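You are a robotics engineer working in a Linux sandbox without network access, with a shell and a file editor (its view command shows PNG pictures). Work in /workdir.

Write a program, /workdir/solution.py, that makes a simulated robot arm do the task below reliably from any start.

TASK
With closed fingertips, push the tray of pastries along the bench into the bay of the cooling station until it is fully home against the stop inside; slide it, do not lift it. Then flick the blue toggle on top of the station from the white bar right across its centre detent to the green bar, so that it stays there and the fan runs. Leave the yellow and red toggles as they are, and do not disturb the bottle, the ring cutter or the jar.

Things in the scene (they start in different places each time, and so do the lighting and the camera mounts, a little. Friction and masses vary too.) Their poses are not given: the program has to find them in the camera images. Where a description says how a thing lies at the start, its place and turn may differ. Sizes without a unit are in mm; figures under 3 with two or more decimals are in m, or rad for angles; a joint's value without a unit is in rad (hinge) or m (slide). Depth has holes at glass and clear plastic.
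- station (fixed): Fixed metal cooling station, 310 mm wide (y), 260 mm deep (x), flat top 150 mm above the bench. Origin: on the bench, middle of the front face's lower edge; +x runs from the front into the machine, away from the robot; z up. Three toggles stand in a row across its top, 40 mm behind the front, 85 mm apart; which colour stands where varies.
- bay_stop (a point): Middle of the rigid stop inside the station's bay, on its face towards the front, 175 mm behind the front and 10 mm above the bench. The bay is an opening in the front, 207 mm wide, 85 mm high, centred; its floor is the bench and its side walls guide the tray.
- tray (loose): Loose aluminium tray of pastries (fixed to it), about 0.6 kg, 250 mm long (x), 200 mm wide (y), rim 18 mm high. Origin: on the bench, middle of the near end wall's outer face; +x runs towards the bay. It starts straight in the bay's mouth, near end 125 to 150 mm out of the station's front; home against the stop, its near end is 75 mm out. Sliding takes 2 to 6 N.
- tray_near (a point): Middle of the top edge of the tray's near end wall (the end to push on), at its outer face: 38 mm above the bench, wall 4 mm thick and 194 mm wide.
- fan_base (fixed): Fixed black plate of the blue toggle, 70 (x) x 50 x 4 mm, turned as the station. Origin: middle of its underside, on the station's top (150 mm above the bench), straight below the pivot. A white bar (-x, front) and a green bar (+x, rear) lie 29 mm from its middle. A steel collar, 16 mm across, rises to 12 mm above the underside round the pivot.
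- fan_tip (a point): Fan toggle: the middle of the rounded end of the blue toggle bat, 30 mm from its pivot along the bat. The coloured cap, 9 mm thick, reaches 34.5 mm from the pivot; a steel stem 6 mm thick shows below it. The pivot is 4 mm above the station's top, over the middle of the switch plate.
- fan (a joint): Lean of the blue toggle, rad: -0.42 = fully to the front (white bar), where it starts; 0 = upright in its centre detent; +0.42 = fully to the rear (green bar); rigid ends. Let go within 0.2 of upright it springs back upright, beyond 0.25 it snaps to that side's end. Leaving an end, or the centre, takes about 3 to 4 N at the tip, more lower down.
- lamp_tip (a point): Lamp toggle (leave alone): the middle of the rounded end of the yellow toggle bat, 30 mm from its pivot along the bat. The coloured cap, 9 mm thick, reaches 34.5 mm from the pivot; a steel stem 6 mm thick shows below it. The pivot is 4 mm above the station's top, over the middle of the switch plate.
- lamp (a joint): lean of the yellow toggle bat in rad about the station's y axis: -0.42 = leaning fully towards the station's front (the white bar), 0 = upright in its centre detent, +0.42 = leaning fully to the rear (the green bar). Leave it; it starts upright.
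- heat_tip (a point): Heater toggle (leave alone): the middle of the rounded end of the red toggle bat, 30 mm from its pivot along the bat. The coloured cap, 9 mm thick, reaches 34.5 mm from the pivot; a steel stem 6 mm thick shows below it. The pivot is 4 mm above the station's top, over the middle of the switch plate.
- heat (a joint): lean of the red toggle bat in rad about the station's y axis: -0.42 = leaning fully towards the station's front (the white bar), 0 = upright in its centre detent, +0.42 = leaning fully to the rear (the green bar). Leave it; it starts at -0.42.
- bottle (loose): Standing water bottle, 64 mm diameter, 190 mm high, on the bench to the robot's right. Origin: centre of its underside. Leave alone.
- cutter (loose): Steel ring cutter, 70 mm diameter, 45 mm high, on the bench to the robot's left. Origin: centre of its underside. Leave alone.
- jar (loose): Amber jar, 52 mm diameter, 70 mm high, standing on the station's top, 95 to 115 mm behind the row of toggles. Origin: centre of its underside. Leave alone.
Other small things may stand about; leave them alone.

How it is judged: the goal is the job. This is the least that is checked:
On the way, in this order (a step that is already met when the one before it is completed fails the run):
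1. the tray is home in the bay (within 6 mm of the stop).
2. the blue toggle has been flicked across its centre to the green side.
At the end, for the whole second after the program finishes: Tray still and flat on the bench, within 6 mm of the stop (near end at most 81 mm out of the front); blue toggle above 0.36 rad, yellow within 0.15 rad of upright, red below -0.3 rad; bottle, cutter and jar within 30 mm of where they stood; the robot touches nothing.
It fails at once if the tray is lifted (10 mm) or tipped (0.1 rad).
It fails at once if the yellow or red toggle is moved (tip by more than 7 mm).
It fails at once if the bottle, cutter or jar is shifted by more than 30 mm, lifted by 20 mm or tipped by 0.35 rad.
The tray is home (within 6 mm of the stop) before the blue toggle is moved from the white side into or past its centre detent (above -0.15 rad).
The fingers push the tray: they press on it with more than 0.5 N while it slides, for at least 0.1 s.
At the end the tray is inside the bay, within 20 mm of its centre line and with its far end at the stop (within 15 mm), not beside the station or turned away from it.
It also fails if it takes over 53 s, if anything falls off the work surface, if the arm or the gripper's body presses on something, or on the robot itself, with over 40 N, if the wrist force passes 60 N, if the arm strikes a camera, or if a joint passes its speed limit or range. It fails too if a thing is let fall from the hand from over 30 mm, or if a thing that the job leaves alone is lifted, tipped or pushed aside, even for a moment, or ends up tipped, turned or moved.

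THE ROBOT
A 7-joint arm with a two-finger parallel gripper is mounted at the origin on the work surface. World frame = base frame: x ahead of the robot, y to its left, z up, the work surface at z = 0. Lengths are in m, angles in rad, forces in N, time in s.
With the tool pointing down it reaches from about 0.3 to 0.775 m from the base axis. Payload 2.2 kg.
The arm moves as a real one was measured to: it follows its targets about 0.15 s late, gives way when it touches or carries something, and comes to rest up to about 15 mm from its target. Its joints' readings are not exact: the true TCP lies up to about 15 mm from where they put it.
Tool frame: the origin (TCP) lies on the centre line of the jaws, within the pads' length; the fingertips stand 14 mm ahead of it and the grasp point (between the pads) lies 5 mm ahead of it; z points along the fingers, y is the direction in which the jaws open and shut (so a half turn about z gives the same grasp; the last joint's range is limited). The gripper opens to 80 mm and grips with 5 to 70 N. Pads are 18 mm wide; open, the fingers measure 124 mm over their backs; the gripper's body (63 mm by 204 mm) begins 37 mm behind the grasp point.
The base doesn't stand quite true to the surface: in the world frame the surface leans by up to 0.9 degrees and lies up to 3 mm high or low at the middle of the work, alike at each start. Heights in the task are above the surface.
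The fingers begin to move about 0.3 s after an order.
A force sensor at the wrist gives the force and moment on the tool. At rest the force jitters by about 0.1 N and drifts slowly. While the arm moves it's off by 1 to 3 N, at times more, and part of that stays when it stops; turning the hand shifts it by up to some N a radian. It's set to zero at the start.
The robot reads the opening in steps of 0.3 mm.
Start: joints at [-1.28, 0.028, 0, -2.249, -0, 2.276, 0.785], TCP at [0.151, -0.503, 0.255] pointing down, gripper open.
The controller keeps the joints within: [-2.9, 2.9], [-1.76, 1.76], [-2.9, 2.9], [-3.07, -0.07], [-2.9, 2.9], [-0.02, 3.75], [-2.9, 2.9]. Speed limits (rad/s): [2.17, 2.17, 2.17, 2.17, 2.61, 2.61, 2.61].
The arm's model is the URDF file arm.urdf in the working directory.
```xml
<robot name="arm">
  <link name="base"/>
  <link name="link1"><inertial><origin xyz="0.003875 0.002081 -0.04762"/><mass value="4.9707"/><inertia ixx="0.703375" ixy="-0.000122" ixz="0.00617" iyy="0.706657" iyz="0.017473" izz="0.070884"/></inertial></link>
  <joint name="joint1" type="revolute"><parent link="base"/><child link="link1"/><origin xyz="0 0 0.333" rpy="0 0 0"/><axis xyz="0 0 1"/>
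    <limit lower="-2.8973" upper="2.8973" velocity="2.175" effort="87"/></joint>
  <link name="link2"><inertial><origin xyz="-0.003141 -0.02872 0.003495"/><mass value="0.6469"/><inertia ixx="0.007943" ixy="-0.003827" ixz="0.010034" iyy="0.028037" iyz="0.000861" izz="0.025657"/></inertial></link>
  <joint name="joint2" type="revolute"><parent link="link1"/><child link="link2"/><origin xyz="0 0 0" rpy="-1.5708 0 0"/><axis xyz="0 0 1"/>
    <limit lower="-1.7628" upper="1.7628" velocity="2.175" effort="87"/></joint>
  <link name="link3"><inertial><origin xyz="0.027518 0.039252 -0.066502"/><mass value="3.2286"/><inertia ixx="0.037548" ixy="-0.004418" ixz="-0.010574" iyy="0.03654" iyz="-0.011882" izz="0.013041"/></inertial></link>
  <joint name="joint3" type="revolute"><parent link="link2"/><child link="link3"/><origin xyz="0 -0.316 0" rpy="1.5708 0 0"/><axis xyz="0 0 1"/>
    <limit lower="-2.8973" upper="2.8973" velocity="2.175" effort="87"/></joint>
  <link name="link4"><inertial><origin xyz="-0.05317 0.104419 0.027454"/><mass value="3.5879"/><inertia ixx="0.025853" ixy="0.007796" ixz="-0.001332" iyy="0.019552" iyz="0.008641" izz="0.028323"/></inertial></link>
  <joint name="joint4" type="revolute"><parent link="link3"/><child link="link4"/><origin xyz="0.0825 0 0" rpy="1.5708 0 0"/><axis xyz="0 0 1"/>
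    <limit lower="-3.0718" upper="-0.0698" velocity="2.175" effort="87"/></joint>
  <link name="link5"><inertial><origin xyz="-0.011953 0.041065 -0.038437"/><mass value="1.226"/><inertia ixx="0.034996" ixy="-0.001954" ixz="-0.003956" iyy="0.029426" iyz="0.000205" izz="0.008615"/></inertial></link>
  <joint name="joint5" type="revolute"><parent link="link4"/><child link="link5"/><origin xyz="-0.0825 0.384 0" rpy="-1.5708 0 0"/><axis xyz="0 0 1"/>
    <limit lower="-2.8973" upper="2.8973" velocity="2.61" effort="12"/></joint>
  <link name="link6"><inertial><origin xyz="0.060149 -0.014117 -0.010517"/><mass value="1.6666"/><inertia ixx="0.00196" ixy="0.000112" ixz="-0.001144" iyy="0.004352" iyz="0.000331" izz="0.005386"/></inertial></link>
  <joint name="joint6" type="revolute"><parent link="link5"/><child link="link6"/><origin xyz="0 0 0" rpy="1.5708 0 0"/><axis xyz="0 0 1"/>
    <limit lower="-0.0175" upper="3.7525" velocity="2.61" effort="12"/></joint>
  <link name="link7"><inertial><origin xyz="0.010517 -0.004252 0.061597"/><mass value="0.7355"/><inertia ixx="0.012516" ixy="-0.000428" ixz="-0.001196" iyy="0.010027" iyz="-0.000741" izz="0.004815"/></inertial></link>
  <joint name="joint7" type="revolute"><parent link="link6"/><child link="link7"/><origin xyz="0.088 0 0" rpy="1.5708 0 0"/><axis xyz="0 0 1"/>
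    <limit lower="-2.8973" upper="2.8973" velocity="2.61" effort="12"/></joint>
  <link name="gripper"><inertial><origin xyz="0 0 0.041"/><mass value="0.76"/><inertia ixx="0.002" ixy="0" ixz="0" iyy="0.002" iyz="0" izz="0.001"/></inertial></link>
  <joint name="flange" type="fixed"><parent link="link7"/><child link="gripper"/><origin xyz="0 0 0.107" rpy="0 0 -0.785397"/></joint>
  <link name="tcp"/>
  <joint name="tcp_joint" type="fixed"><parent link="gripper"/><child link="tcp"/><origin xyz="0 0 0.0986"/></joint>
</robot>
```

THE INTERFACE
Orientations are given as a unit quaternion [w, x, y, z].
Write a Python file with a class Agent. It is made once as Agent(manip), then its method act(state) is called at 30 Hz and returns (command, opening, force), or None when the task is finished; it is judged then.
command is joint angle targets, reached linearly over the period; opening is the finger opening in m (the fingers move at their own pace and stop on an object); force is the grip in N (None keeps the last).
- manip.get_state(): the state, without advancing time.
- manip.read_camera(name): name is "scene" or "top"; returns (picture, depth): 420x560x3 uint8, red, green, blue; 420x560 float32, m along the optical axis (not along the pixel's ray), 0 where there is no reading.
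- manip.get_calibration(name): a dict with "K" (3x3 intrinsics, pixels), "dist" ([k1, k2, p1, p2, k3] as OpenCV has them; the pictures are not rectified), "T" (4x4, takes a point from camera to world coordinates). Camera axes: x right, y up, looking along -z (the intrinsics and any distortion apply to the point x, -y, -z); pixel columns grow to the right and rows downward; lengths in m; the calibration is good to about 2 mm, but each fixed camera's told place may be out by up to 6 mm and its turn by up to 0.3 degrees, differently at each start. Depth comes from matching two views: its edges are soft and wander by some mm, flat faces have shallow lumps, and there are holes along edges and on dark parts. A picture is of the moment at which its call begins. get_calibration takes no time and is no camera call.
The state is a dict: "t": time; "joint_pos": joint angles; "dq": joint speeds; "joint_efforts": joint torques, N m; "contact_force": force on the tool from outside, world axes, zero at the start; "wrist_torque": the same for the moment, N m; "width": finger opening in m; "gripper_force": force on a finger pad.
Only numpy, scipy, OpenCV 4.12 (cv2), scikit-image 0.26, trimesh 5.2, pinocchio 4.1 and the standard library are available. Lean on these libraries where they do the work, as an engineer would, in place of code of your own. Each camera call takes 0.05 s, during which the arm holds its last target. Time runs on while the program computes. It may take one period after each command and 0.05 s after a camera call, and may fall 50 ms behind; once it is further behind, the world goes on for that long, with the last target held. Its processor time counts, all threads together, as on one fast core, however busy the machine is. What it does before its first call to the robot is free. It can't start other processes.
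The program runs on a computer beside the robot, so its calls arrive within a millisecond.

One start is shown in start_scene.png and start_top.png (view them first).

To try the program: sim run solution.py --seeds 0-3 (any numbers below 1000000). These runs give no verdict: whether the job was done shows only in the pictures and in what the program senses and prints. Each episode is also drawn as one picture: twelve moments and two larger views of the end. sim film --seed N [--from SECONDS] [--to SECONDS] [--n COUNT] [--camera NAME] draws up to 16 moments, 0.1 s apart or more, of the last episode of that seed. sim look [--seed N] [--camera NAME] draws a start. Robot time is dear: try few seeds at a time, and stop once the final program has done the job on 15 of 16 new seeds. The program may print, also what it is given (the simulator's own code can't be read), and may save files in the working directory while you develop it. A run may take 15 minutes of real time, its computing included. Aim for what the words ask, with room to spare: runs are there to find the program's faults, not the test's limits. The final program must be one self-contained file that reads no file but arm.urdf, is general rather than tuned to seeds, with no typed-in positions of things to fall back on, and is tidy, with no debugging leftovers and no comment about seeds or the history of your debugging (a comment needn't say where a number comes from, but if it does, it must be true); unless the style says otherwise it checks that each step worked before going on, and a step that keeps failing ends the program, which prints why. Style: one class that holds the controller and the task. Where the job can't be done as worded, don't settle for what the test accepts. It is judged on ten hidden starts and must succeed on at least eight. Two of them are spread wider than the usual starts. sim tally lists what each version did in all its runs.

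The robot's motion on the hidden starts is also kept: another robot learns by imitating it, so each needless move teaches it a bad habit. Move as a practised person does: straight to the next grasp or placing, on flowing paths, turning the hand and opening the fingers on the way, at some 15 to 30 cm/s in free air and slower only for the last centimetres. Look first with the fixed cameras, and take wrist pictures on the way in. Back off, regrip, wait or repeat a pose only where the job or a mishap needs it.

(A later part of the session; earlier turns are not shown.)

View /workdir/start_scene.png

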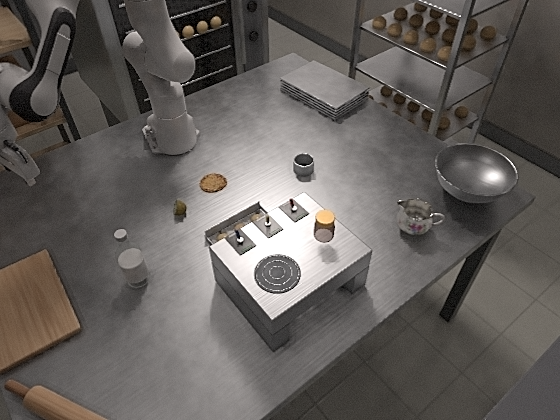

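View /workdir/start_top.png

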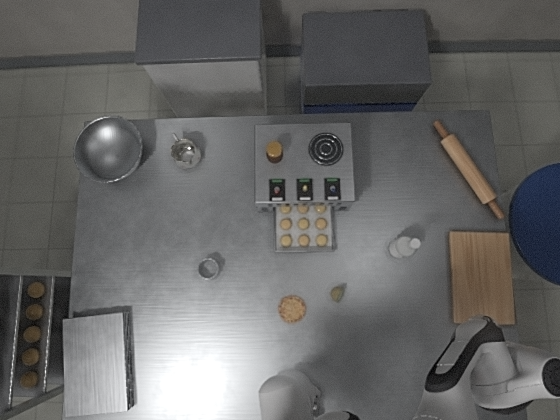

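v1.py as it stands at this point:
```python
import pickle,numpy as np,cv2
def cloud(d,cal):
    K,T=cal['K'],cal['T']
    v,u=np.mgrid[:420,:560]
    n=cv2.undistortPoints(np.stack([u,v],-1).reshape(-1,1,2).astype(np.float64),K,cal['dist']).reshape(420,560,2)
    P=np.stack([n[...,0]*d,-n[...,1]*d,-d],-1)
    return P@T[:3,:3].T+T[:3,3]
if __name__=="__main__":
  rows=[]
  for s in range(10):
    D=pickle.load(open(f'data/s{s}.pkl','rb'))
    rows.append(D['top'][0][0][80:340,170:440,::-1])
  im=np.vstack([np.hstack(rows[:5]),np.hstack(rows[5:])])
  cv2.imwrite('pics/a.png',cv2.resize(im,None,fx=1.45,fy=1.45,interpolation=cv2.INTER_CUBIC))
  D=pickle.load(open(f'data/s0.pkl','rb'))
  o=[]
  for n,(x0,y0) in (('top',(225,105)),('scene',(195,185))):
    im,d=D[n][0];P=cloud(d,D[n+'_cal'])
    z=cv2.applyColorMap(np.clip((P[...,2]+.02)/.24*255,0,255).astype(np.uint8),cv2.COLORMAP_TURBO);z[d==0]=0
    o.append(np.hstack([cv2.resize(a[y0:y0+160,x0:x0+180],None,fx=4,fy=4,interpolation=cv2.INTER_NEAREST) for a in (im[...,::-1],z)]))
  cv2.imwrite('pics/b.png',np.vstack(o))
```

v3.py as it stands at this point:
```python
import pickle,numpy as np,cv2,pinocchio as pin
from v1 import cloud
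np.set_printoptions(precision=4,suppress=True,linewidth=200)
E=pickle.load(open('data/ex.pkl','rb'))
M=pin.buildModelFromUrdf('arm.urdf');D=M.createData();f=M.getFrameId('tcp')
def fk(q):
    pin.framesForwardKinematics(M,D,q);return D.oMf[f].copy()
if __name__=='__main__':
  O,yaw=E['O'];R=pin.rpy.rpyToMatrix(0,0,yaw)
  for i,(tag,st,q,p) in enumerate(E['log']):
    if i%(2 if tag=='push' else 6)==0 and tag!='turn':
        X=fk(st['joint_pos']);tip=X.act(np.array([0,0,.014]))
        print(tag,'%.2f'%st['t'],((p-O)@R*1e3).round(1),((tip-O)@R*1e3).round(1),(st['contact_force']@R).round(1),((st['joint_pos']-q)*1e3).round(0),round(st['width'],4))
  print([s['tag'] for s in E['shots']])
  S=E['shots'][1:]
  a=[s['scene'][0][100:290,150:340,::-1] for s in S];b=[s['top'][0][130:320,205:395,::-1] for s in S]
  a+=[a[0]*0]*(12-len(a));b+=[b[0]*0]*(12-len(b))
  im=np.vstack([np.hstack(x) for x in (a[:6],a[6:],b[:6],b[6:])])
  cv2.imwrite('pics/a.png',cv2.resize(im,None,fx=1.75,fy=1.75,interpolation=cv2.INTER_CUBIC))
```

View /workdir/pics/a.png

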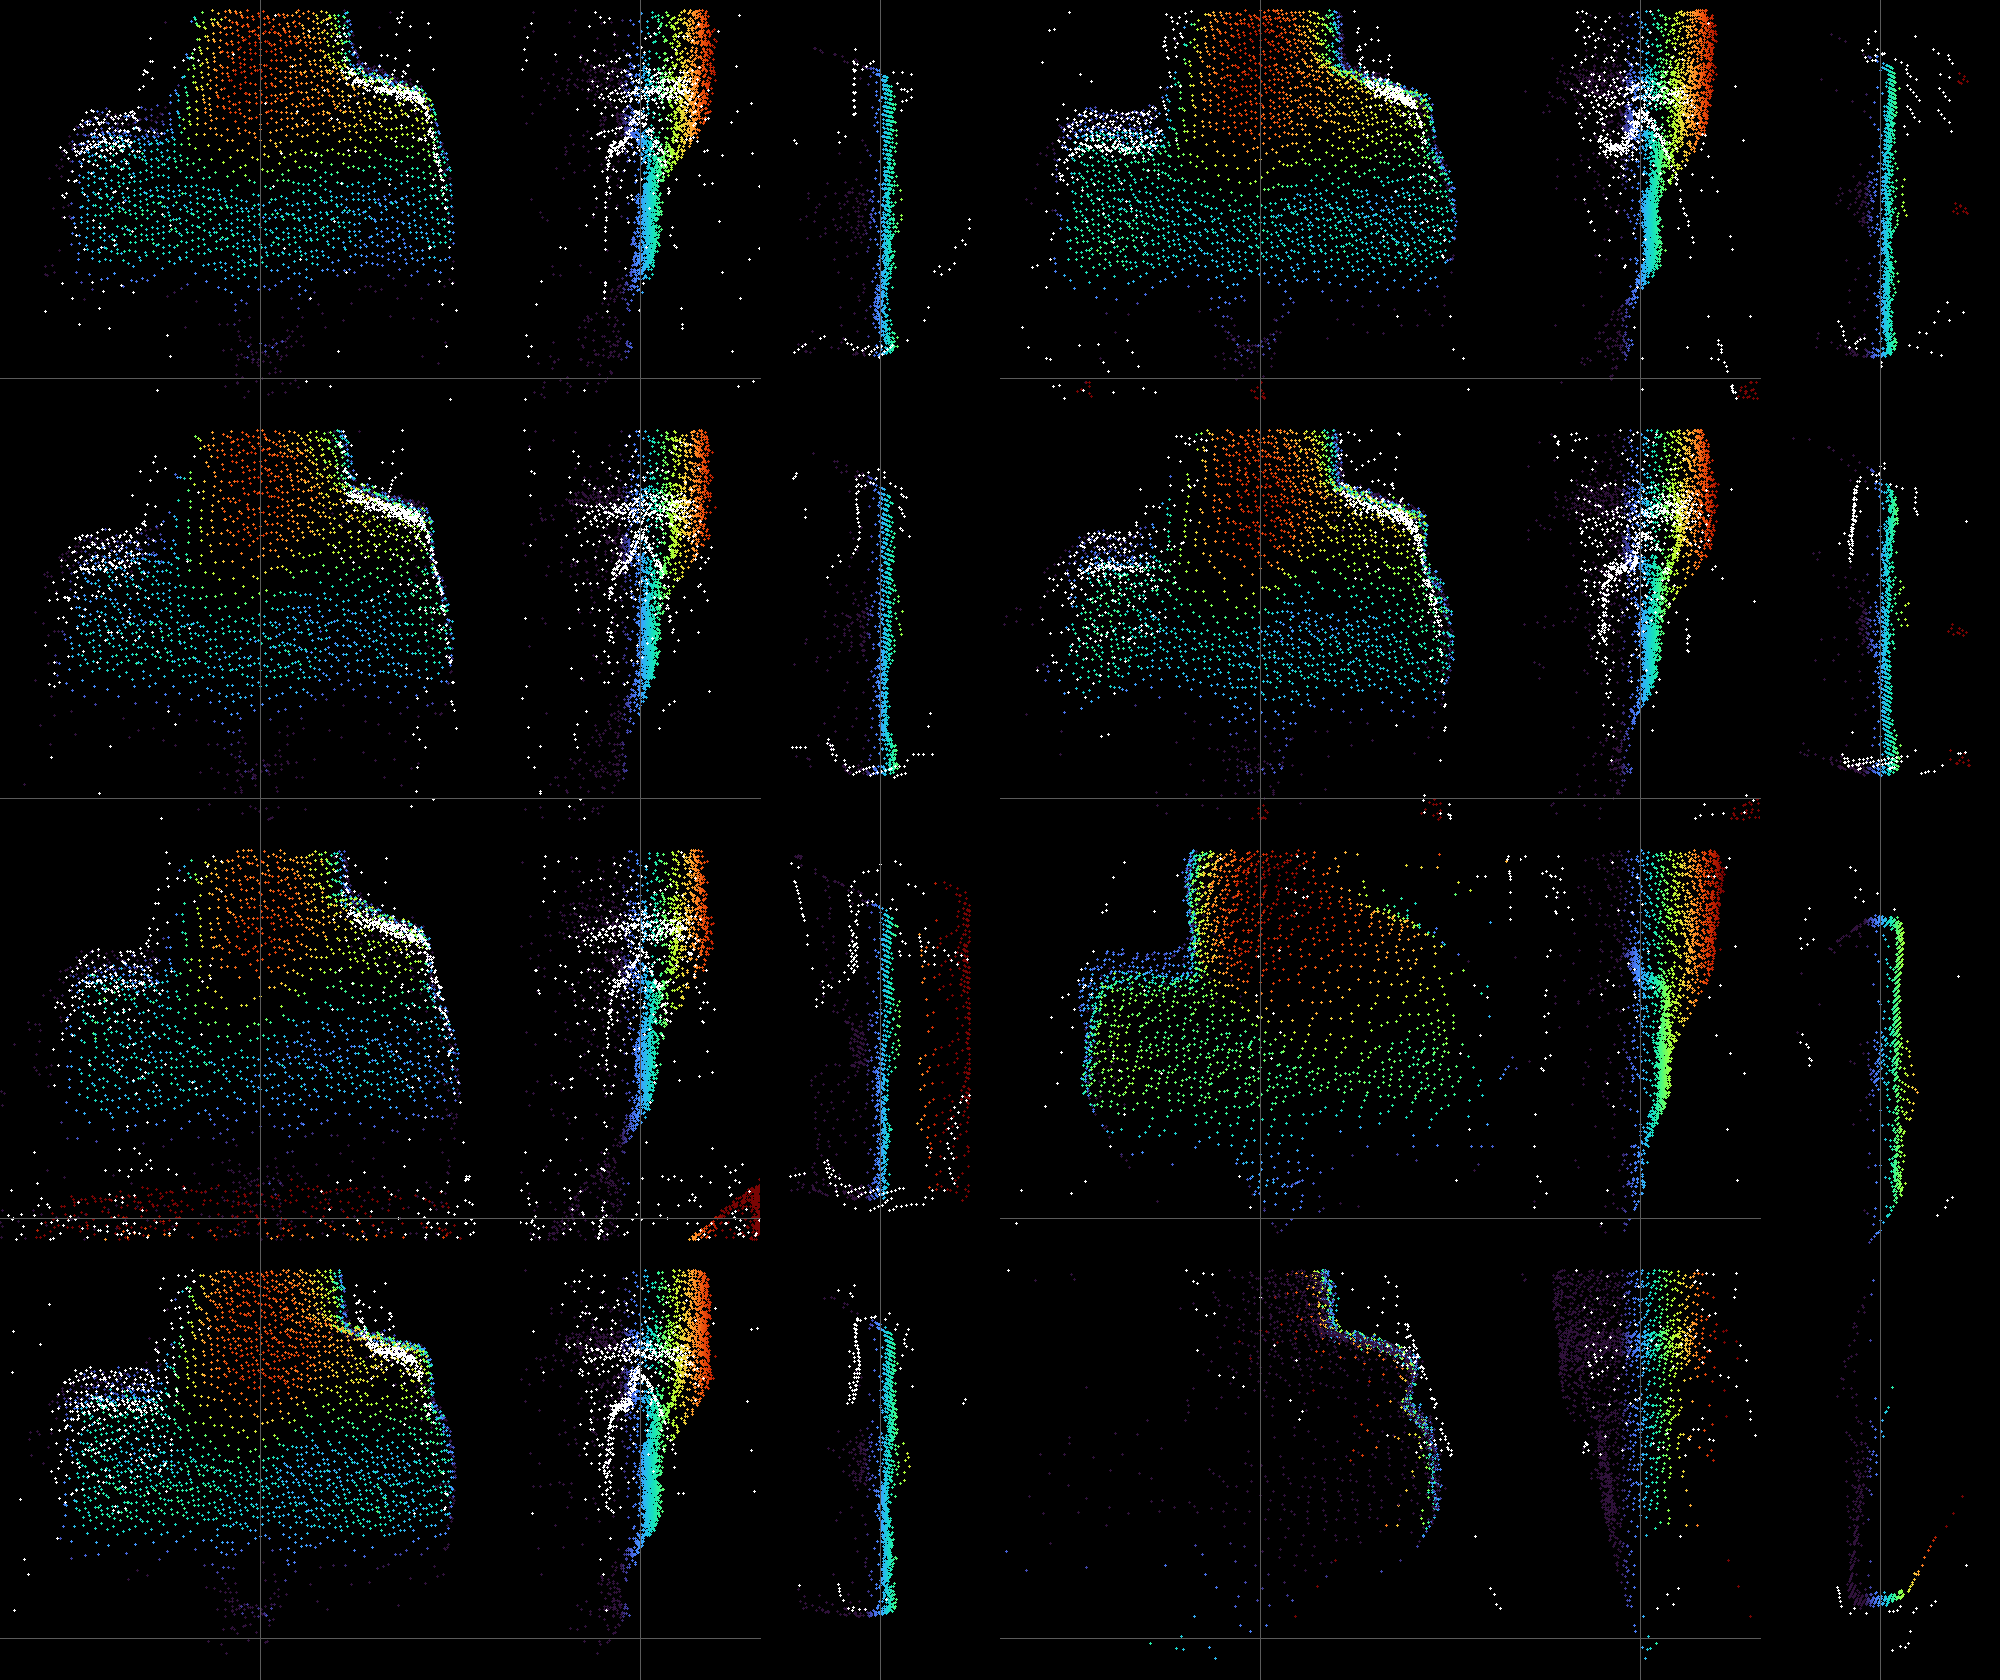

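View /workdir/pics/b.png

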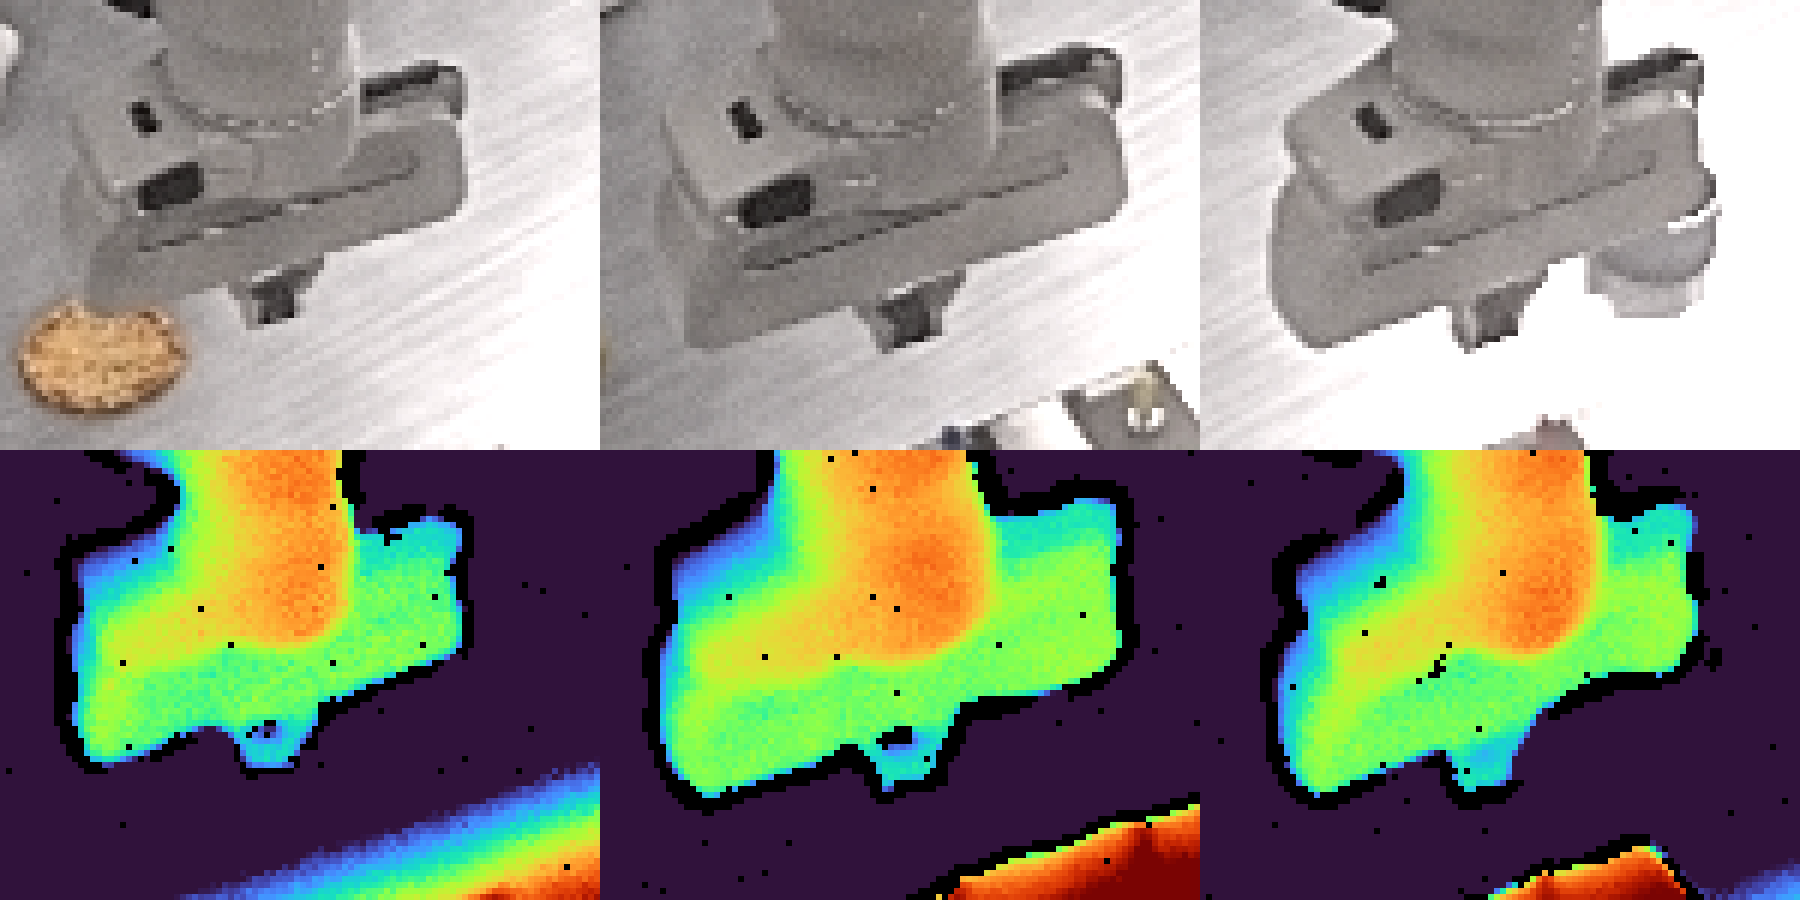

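```bash
cd /workdir; cat > solution.py <<'E'
"""Push the tray home into the cooling station, then flick the blue toggle to green.

The fixed cameras find the station, the tray and the blue toggle. The scene camera also
measures the hand on its way in, so that the errors of camera and arm cancel. Both pushes
end by feel. Paths are those of the fingertips, in the station's frame.
"""
import cv2
import numpy as np
import pinocchio as pin
from scipy import ndimage, optimize
from scipy.interpolate import BPoly

DT = 1 / 30
X, Y, Z = np.eye(3)

# Station and tray (m, rad), in the station's frame.
STATION_WIDTH, STATION_DEPTH, STATION_HEIGHT = 0.310, 0.260, 0.150
PLATE_LENGTH, PLATE_WIDTH, PLATE_HEIGHT = 0.070, 0.050, 0.004
PIVOTS = np.array([[0.040, y, STATION_HEIGHT + PLATE_HEIGHT] for y in (-0.085, 0.0, 0.085)])
BAT_LENGTH, BAT_RADIUS = 0.030, 0.0045
WHITE, CENTRE, GREEN = -0.42, 0.0, 0.42
TRAY_HOME = -0.075

#HAND


class Agent:
    def __init__(self, manip):
        self.model = pin.buildModelFromUrdf("arm.urdf")
        self.data = self.model.createData()
        self.tcp = self.model.getFrameId("tcp")
        pixels = np.dstack(np.meshgrid(np.arange(560.0), np.arange(420.0)))
        self.manip = manip
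        self.cameras = {}
        for name in ("scene", "top"):
            camera = dict(manip.get_calibration(name))
            flat = cv2.undistortPoints(pixels.reshape(-1, 1, 2), camera["K"], camera["dist"])
            camera["rays"] = np.dstack([flat.reshape(420, 560, 2), np.ones((420, 560))])
            # OpenCV camera axes; find_station() moves this pose into the station's frame.
            camera["pose"] = pin.SE3(camera["T"] @ np.diag([1.0, -1.0, -1.0, 1.0]))
            self.cameras[name] = camera
#INIT

    # ---------------------------------------------------------------- seeing

    def points(self, name, depth, window=np.s_[:, :]):
        """The depth image as points; NaN where there is no reading."""
        camera = self.cameras[name]
        depth = np.where(depth[window] > 0, depth[window], np.nan)
        pose = camera["pose"]
        return (camera["rays"][window] * depth[..., None]) @ pose.rotation.T + pose.translation

    def project(self, name, points):
        """Pixel column and row of each point."""
        camera = self.cameras[name]
        local = (points.reshape(-1, 3) - camera["pose"].translation) @ camera["pose"].rotation
        pixels, _ = cv2.projectPoints(local, np.zeros(3), np.zeros(3), camera["K"], camera["dist"])
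        return pixels.reshape(*points.shape[:-1], 2)

    def sample(self, name, image, points):
        """Values of a one-channel image where the points appear."""
        pixels = self.project(name, points)
        return ndimage.map_coordinates(image, [pixels[..., 1], pixels[..., 0]], order=1)

    def find_station(self, name, picture, depth):
        """The station's pose in the world as this camera sees it."""
        cloud = self.points(name, depth)
        ahead = (cloud[..., 0] > 0.2) & (cloud[..., 0] < 1.1) & (abs(cloud[..., 1]) < 0.55)
        bench = cloud[ahead & (abs(cloud[..., 2]) < 0.03)][::8]
        for tolerance in (0.012, 0.006, 0.004):
            plane = np.linalg.lstsq(np.c_[bench[:, :2], np.ones(len(bench))], bench[:, 2])[0]
            bench = bench[abs(bench[:, :2] @ plane[:2] + plane[2] - bench[:, 2]) < tolerance]
        level = pin.SE3(pin.exp3(np.array([plane[1], -plane[0], 0.0])), plane[2] * Z)
        cloud = (cloud - level.translation) @ level.rotation

        # The outline of the flat top gives a first pose.
        flat = ahead & (abs(cloud[..., 2] - STATION_HEIGHT) < 0.01)
        labels, count = ndimage.label(ndimage.binary_opening(flat))
        if not count:
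            raise RuntimeError(f"the {name} camera does not see the station")
        top = cloud[labels == np.bincount(labels[labels > 0]).argmax()]
        middle, size, angle = cv2.minAreaRect(top[:, :2].astype(np.float32))
        if not np.allclose(sorted(size), (STATION_DEPTH, STATION_WIDTH), atol=0.03):
            raise RuntimeError(f"what the {name} camera sees is not the station's size")
        turn = pin.exp3(((np.radians(angle) + np.pi / 4) % (np.pi / 2) - np.pi / 4) * Z)
        origin = np.r_[middle, 0.0] - turn @ X * STATION_DEPTH / 2
        local = (top - origin) @ turn
        near_plates = (abs(local[:, 0] - 0.055) < 0.04) & (abs(local[:, 1]) < 0.135)
        origin[2] = np.percentile(local[near_plates, 2], 35) - STATION_HEIGHT
        rough = level * pin.SE3(turn, origin)

        # The side and rear edges of the three black plates make it exact.
        along = np.linspace(-0.4, 0.4, 9)[:, None]
        edges = np.vstack([along * PLATE_LENGTH * X + Y * PLATE_WIDTH / 2,
                           along * PLATE_LENGTH * X - Y * PLATE_WIDTH / 2,
                           along * PLATE_WIDTH * Y + X * PLATE_LENGTH / 2])
        outward = 0.002 * np.repeat([Y, -Y, X], len(along), axis=0)
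        edges = PIVOTS[:, None] - Z * PLATE_HEIGHT / 2 + edges
        probes = np.stack([edges + outward, edges - outward])
        grey = cv2.GaussianBlur(picture.mean(axis=2, dtype=np.float32), (0, 0), 0.8)

        def moved(step):
            return rough * pin.SE3(pin.exp3(step[2] * Z), np.r_[step[:2], 0.0])

        def cost(step):
            pose = moved(step)
            outside, inside = self.sample(name, grey, probes @ pose.rotation.T + pose.translation)
            return np.mean((inside - outside) / (inside + outside + 1))

        shifts = np.linspace(-0.008, 0.008, 5)
        guess = min((np.array([x, y, 0.0]) for x in shifts for y in shifts), key=cost)
        simplex = guess + np.vstack([np.zeros(3), np.diag([0.002, 0.002, 0.015])])
        fit = optimize.minimize(cost, guess, method="Nelder-Mead",
                                options={"initial_simplex": simplex, "xatol": 2e-4, "fatol": 1e-3})
        if fit.fun > -0.05:
            raise RuntimeError(f"the {name} camera does not see the toggles' plates")
        return moved(fit.x)

    def find_tray(self, depth):
        """x of the outer face of the tray's near wall: the one ridge as wide as the tray."""
        cloud = self.points("top", depth)
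        x, y, z = cloud[(abs(cloud[..., 1]) < 0.085) & (abs(cloud[..., 0] + 0.14) < 0.09)].T
        places = np.arange(-0.21, -0.07, 0.002)
        heights = [np.percentile(z[abs(x - place) < 0.003], 20) for place in places]
        if max(heights) < 0.01:
            raise RuntimeError("no tray is seen in the bay's mouth")
        return places[np.argmax(heights)] - 0.002

    def blueness(self, name, picture, pivot, lean):
        """How blue the picture is where the cap of a toggle with this lean would be."""
        red, green, blue = np.moveaxis(picture.astype(np.float32), 2, 0)
        blue_share = (blue - np.maximum(red, green)) / (red + green + blue + 60)
        cap = pivot + np.outer(np.linspace(0.8, 1.05, 4) * BAT_LENGTH, [np.sin(lean), 0, np.cos(lean)])
        across = np.outer([-0.002, 0.0, 0.002], Y)[:, None]
        return self.sample(name, blue_share, cap + across).mean(axis=1).max()
E
cat > t1.py <<'E'
import pickle,numpy as np,cv2,time,glob,solution as S
np.set_printoptions(precision=3,suppress=True,linewidth=200)
class Fake:
    def __init__(s,c):s.c=c
    def get_calibration(s,n):return s.c[n]
if __name__=='__main__':
  rows=[]
  for s in range(10):
    D=pickle.load(open(f'data/s{s}.pkl','rb'))
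    a=S.Agent(Fake({n:D[n+'_cal'] for n in('scene','top')}));r=[]
    for n in('scene','top'):
        t=time.time();ps=[a.find_station(n,*D[n][k]) for k in range(3)];t=(time.time()-t)/3
        a.cameras[n]['pose']=ps[0].inverse()*a.cameras[n]['pose']
        print(s,n,'%.3f'%t,ps[0].translation,S.pin.rpy.matrixToRpy(ps[0].rotation),'sd mm',np.std([p.translation for p in ps],0)*1e3,'blue',np.array([a.blueness(n,D[n][0][0],p,S.WHITE) for p in S.PIVOTS]),np.array([max(a.blueness(n,D[n][0][0],p,l) for p in S.PIVOTS) for l in (0,.42)]))
        Xg,Yg=np.meshgrid(np.arange(.1,-.02,-.001),np.arange(.15,-.15,-.001),indexing='ij')
        im=cv2.remap(D[n][0][0],a.project(n,np.dstack([Xg,Yg,Xg*0+.152])).astype(np.float32),None,cv2.INTER_CUBIC)[...,::-1].copy()
        for y in(65,150,235):cv2.rectangle(im,(y-25,25),(y+25,95),(0,0,255))
        r.append(im)
    rows.append(np.hstack(r));print('  tray',[round(a.find_tray(D['top'][k][1]),3) for k in range(3)])
    P=a.points('top',D['top'][0][1]);m=(P[...,0]<-.02)&(P[...,0]>-.4)&(P[...,1]<0)&(P[...,1]>-.45)&(abs(P[...,2]-.185)<.015)
    m2=(P[...,0]<-.18)&(P[...,0]>-.38)&(abs(P[...,1])<.25)&(P[...,2]<.1)&(P[...,2]>.025)
    print('  bottle',np.median(P[m],0),'pear',np.median(P[m2],0),P[m2][:,2].max())
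  cv2.imwrite('pics/a.png',cv2.resize(np.hstack([np.vstack(rows[:5]),np.vstack(rows[5:])]),None,fx=1.6,fy=1.6))
E
python t1.py
```

View /workdir/pics/a.png

```text
0 scene 0.078 [ 0.572 -0.012  0.006] [ 0.011 -0.007 -0.196] sd mm [0.122 0.109 0.193] blue [ 0.031 -0.028 -0.043] [ 0.027 -0.001]
0 top 0.054 [ 0.582 -0.014  0.003] [ 0.01  -0.011 -0.198] sd mm [0.055 0.042 0.175] blue [ 0.057 -0.023 -0.068] [ 0.01  -0.024]
  tray [np.float64(-0.128), np.float64(-0.128), np.float64(-0.128)]
  bottle [-0.048 -0.321  0.188] pear [-0.236 -0.189  0.035] 0.04613780044441507
1 scene 0.059 [0.547 0.143 0.   ] [ 0.005 -0.014  0.175] sd mm [0.28  0.269 0.345] blue [-0.028 -0.054  0.082] [ 0.006 -0.014]
1 top 0.052 [ 0.543  0.153 -0.001] [ 0.009 -0.012  0.178] sd mm [0.035 0.042 0.15 ] blue [-0.03  -0.09   0.056] [ 0.011 -0.036]
  tray [np.float64(-0.142), np.float64(-0.142), np.float64(-0.144)]
  bottle [-0.109 -0.437  0.189] pear [-0.291 -0.245  0.035] 0.04640883221281
2 scene 0.054 [0.59  0.023 0.002] [ 0.012 -0.01  -0.162] sd mm [0.166 0.162 0.304] blue [-0.043  0.097 -0.148] [0.071 0.003]
2 top 0.052 [0.598 0.017 0.008] [ 0.009 -0.014 -0.163] sd mm [0.063 0.068 0.11 ] blue [-0.046  0.054 -0.059] [ 0.01  -0.029]
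  tray [np.float64(-0.134), np.float64(-0.134), np.float64(-0.134)]
  bottle [-0.131 -0.424  0.189] pear [-0.252 -0.214  0.037] 0.0477008398180323
3 scene 0.053 [ 0.582  0.049 -0.004] [ 0.004 -0.014  0.03 ] sd mm [0.139 0.126 0.208] blue [-0.069 -0.143  0.091] [ 0.047 -0.032]
3 top 0.054 [0.582 0.043 0.007] [ 0.003 -0.012  0.04 ] sd mm [0.08  0.04  0.239] blue [-0.02  -0.065  0.06 ] [ 0.01 -0.02]
  tray [np.float64(-0.146), np.float64(-0.146), np.float64(-0.148)]
  bottle [-0.197 -0.378  0.187] pear [-0.278 -0.189  0.036] 0.04515004484098606
4 scene 0.057 [ 0.61  -0.032  0.006] [ 0.007 -0.008 -0.168] sd mm [0.116 0.111 0.165] blue [-0.113  0.038 -0.046] [ 0.031 -0.003]
4 top 0.056 [ 0.614 -0.028 -0.001] [ 0.01  -0.01  -0.171] sd mm [0.076 0.052 0.046] blue [-0.071  0.049 -0.04 ] [ 0.011 -0.031]
  tray [np.float64(-0.132), np.float64(-0.132), np.float64(-0.132)]
  bottle [-0.171 -0.301  0.189] pear [-0.281 -0.171  0.036] 0.04829360088197543
5 scene 0.066 [0.595 0.141 0.007] [ 0.004 -0.009 -0.082] sd mm [0.139 0.142 0.208] blue [-0.201 -0.028  0.051] [ 0.027 -0.007]
5 top 0.057 [0.595 0.147 0.004] [ 0.008 -0.011 -0.09 ] sd mm [0.104 0.059 0.1  ] blue [-0.063 -0.021  0.056] [ 0.017 -0.028]
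  tray [np.float64(-0.148), np.float64(-0.148), np.float64(-0.146)]
numpy/_core/fromnumeric.py:3860: RuntimeWarning: Mean of empty slice.
  return _methods._mean(a, axis=axis, dtype=dtype,
numpy/_core/_methods.py:136: RuntimeWarning: invalid value encountered in divide
  ret = um.true_divide(
Traceback (most recent call last):
  File "/workdir/t1.py", line 22, in <module>
    print('  bottle',np.median(P[m],0),'pear',np.median(P[m2],0),P[m2][:,2].max())
                                                                 ~~~~~~~~~~~~~~^^
ValueError: zero-size array to reduction operation maximum which has no identity
```

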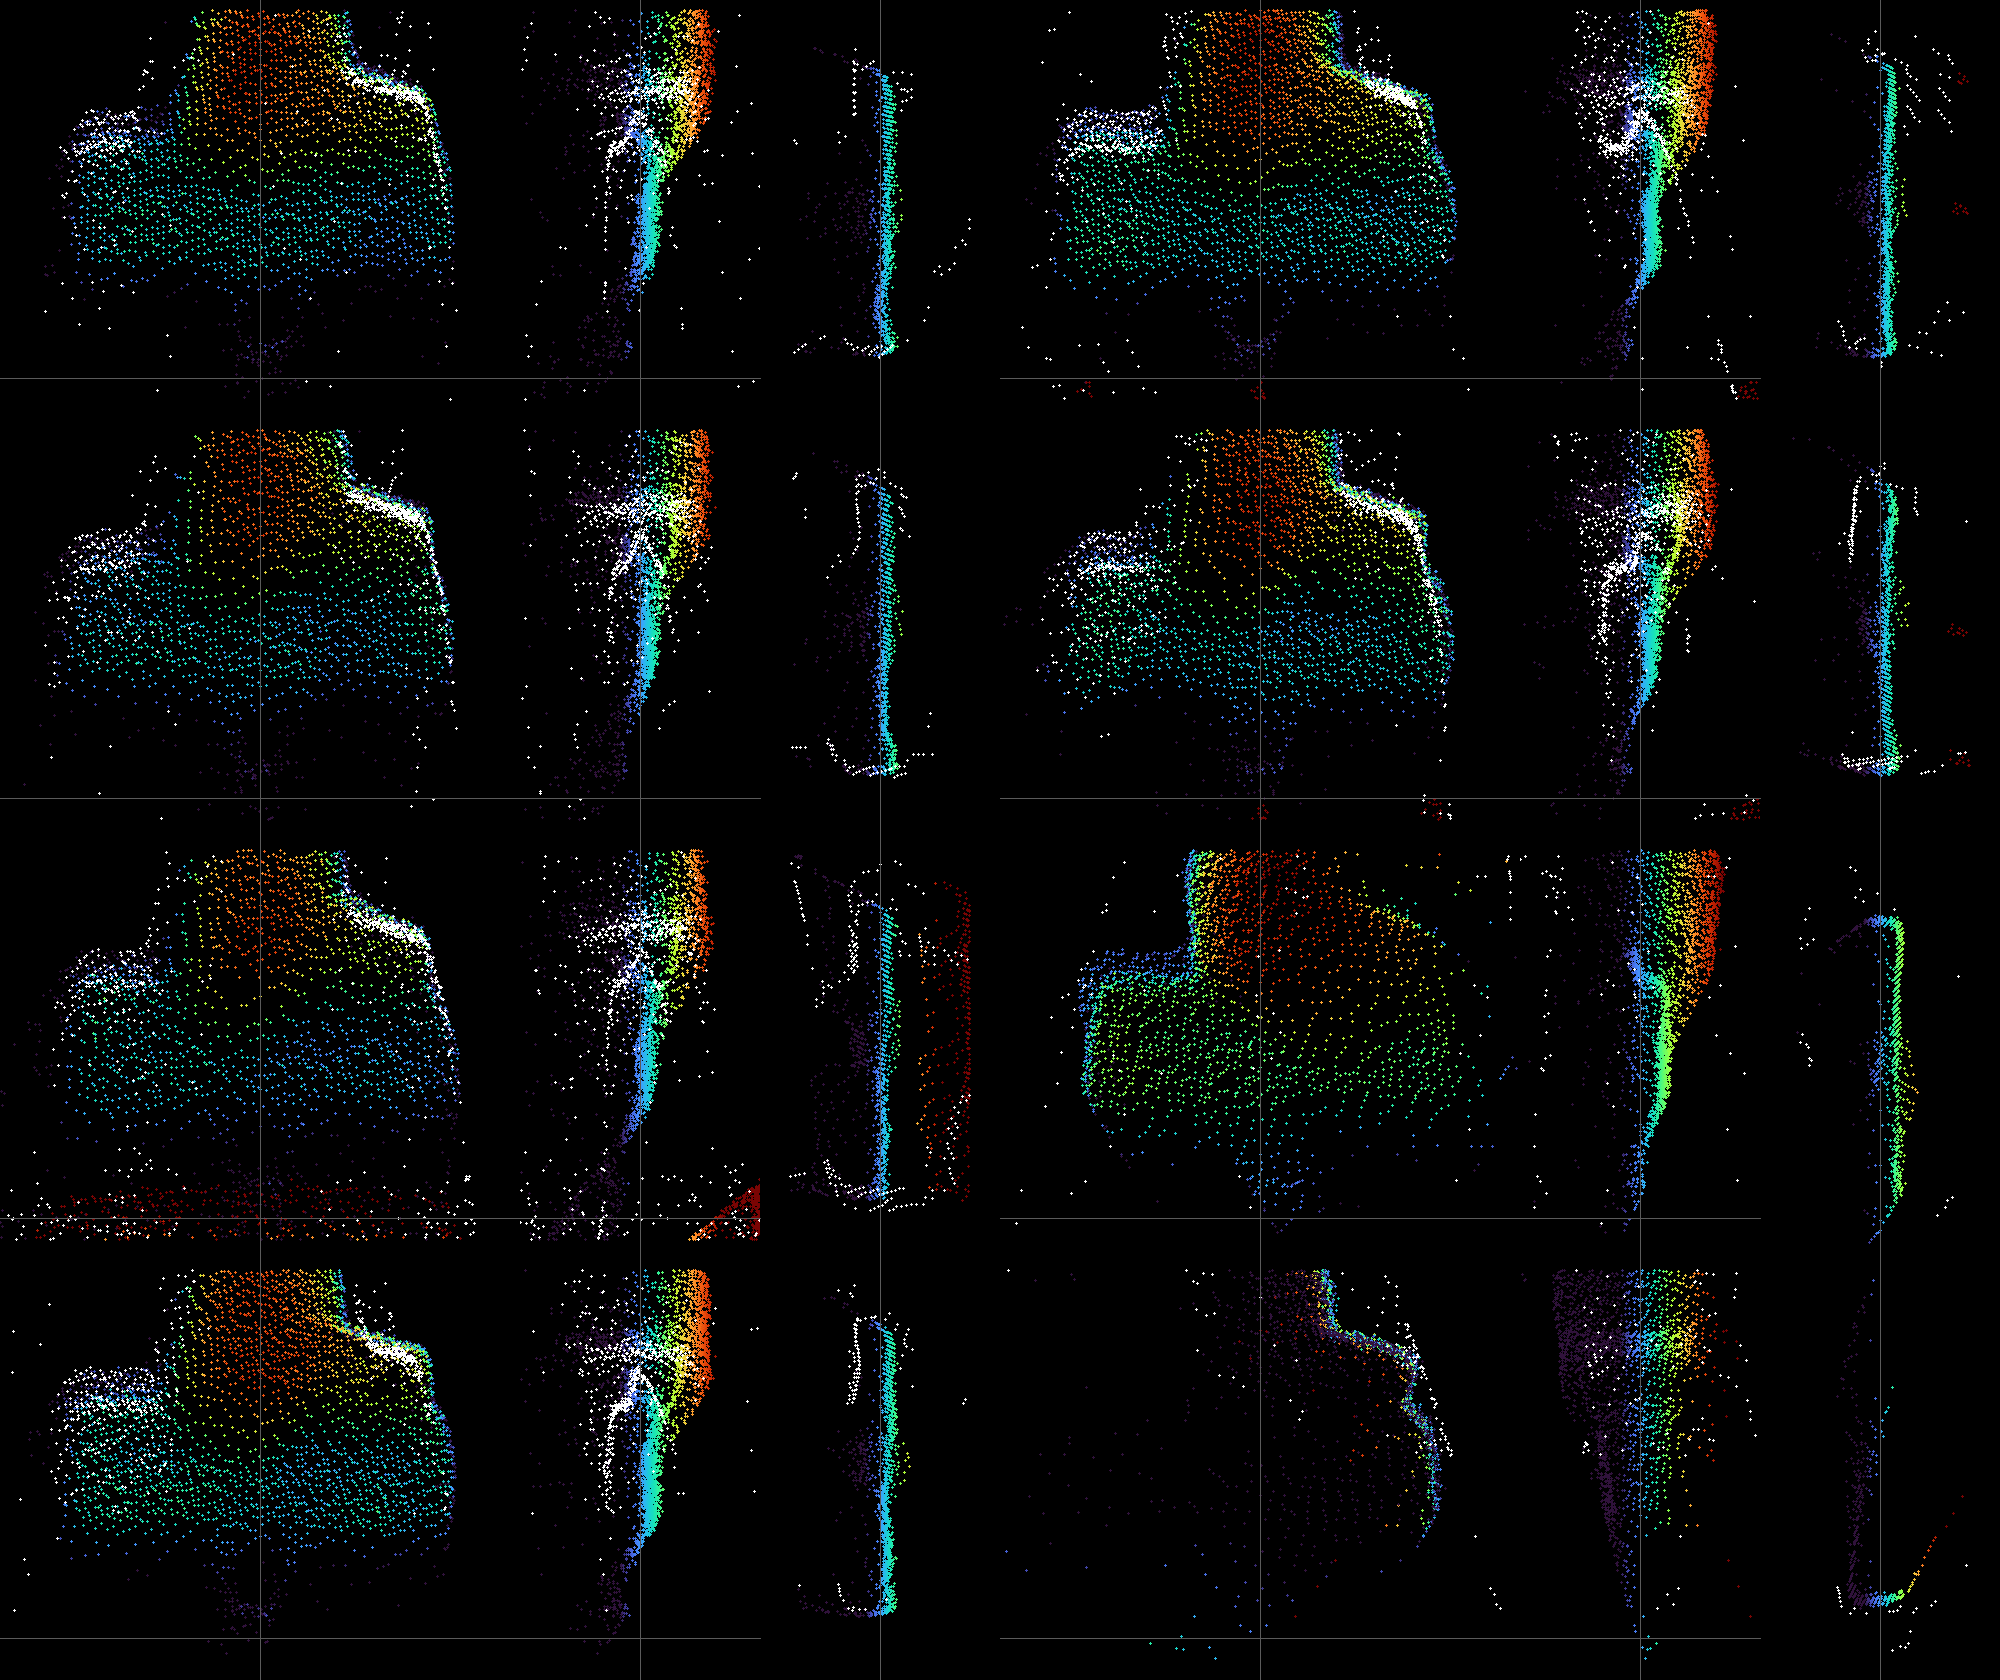

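```bash
cd /workdir; sed -i '/bottle/d' t1.py; python t1.py | tail -12
cat > t2.py <<'E'
from v3 import *
from t1 import Fake,S
a=S.Agent(Fake(E['cal']));ST=a.find_station('scene',*E['shots'][0]['scene'][:2]);a.cameras['scene']['pose']=ST.inverse()*a.cameras['scene']['pose']
st=[l[1] for l in E['log'] if abs(l[1]['t']-9.9)<.01][0]
tip=(ST.inverse()*fk(st['joint_pos'])).act(np.array([0,0,.014]));print(tip);ox=-.084-tip[0];print('ox',ox)
if __name__=='__main__':
  o=[]
  for k in (1,2,3,4,6,7,8,9):
    im,d,st=E['shots'][k]['scene'];H=ST.inverse()*fk(st['joint_pos'])
    Zg,Yg=np.meshgrid(np.arange(-.06,.04,.00025),np.arange(.05,-.05,-.00025),indexing='ij')
    P=np.dstack([Zg*0+.009+ox,Yg,Zg])@H.rotation.T+H.translation
    r=cv2.convertScaleAbs(cv2.remap(im,a.project('scene',P).astype(np.float32),None,cv2.INTER_CUBIC)[...,::-1],alpha=1.6)
    for i in range(0,400,40):
        r[i,::4]=(0,0,255);r[::4,i]=(0,0,255)
    r[296,:]=(0,255,0);r[:,200]=(0,255,0);o.append(r)
  cv2.imwrite('pics/b.png',np.vstack([np.hstack(o[:4]),np.hstack(o[4:])]))
E
python t2.py
```

View /workdir/pics/a.png

View /workdir/pics/b.png

```text
6 scene 0.060 [0.563 0.072 0.002] [ 0.009 -0.014 -0.049] sd mm [0.135 0.108 0.165] blue [-0.049  0.044 -0.136] [ 0.022 -0.019]
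6 top 0.056 [0.561 0.069 0.004] [ 0.005 -0.013 -0.047] sd mm [0.038 0.019 0.132] blue [-0.022  0.044 -0.067] [ 0.001 -0.014]
  tray [np.float64(-0.126), np.float64(-0.126), np.float64(-0.126)]
7 scene 0.060 [ 0.568 -0.025  0.007] [ 0.008 -0.009 -0.117] sd mm [0.016 0.033 0.019] blue [-0.047 -0.149  0.098] [ 0.091 -0.002]
7 top 0.062 [ 0.569 -0.029  0.006] [ 0.007 -0.017 -0.102] sd mm [0.074 0.058 0.137] blue [-0.007 -0.084  0.066] [ 0.009 -0.014]
  tray [np.float64(-0.14), np.float64(-0.14), np.float64(-0.14)]
8 scene 0.056 [0.593 0.01  0.001] [ 0.    -0.016  0.116] sd mm [0.165 0.06  0.15 ] blue [-0.063 -0.148  0.06 ] [ 0.032 -0.017]
8 top 0.053 [0.582 0.009 0.006] [ 0.003 -0.013  0.112] sd mm [0.01  0.071 0.006] blue [-0.01  -0.088  0.048] [ 0.011 -0.012]
  tray [np.float64(-0.126), np.float64(-0.126), np.float64(-0.128)]
9 scene 0.058 [ 0.557 -0.057  0.006] [ 0.009 -0.016  0.117] sd mm [0.073 0.042 0.008] blue [ 0.042 -0.036 -0.177] [ 0.072 -0.006]
9 top 0.058 [ 0.565 -0.057  0.003] [ 0.004 -0.013  0.11 ] sd mm [0.033 0.009 0.165] blue [ 0.061 -0.022 -0.061] [ 0.007 -0.039]
  tray [np.float64(-0.13), np.float64(-0.132), np.float64(-0.13)]
[-0.072  0.003  0.02 ]
ox -0.01223954470317054
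```

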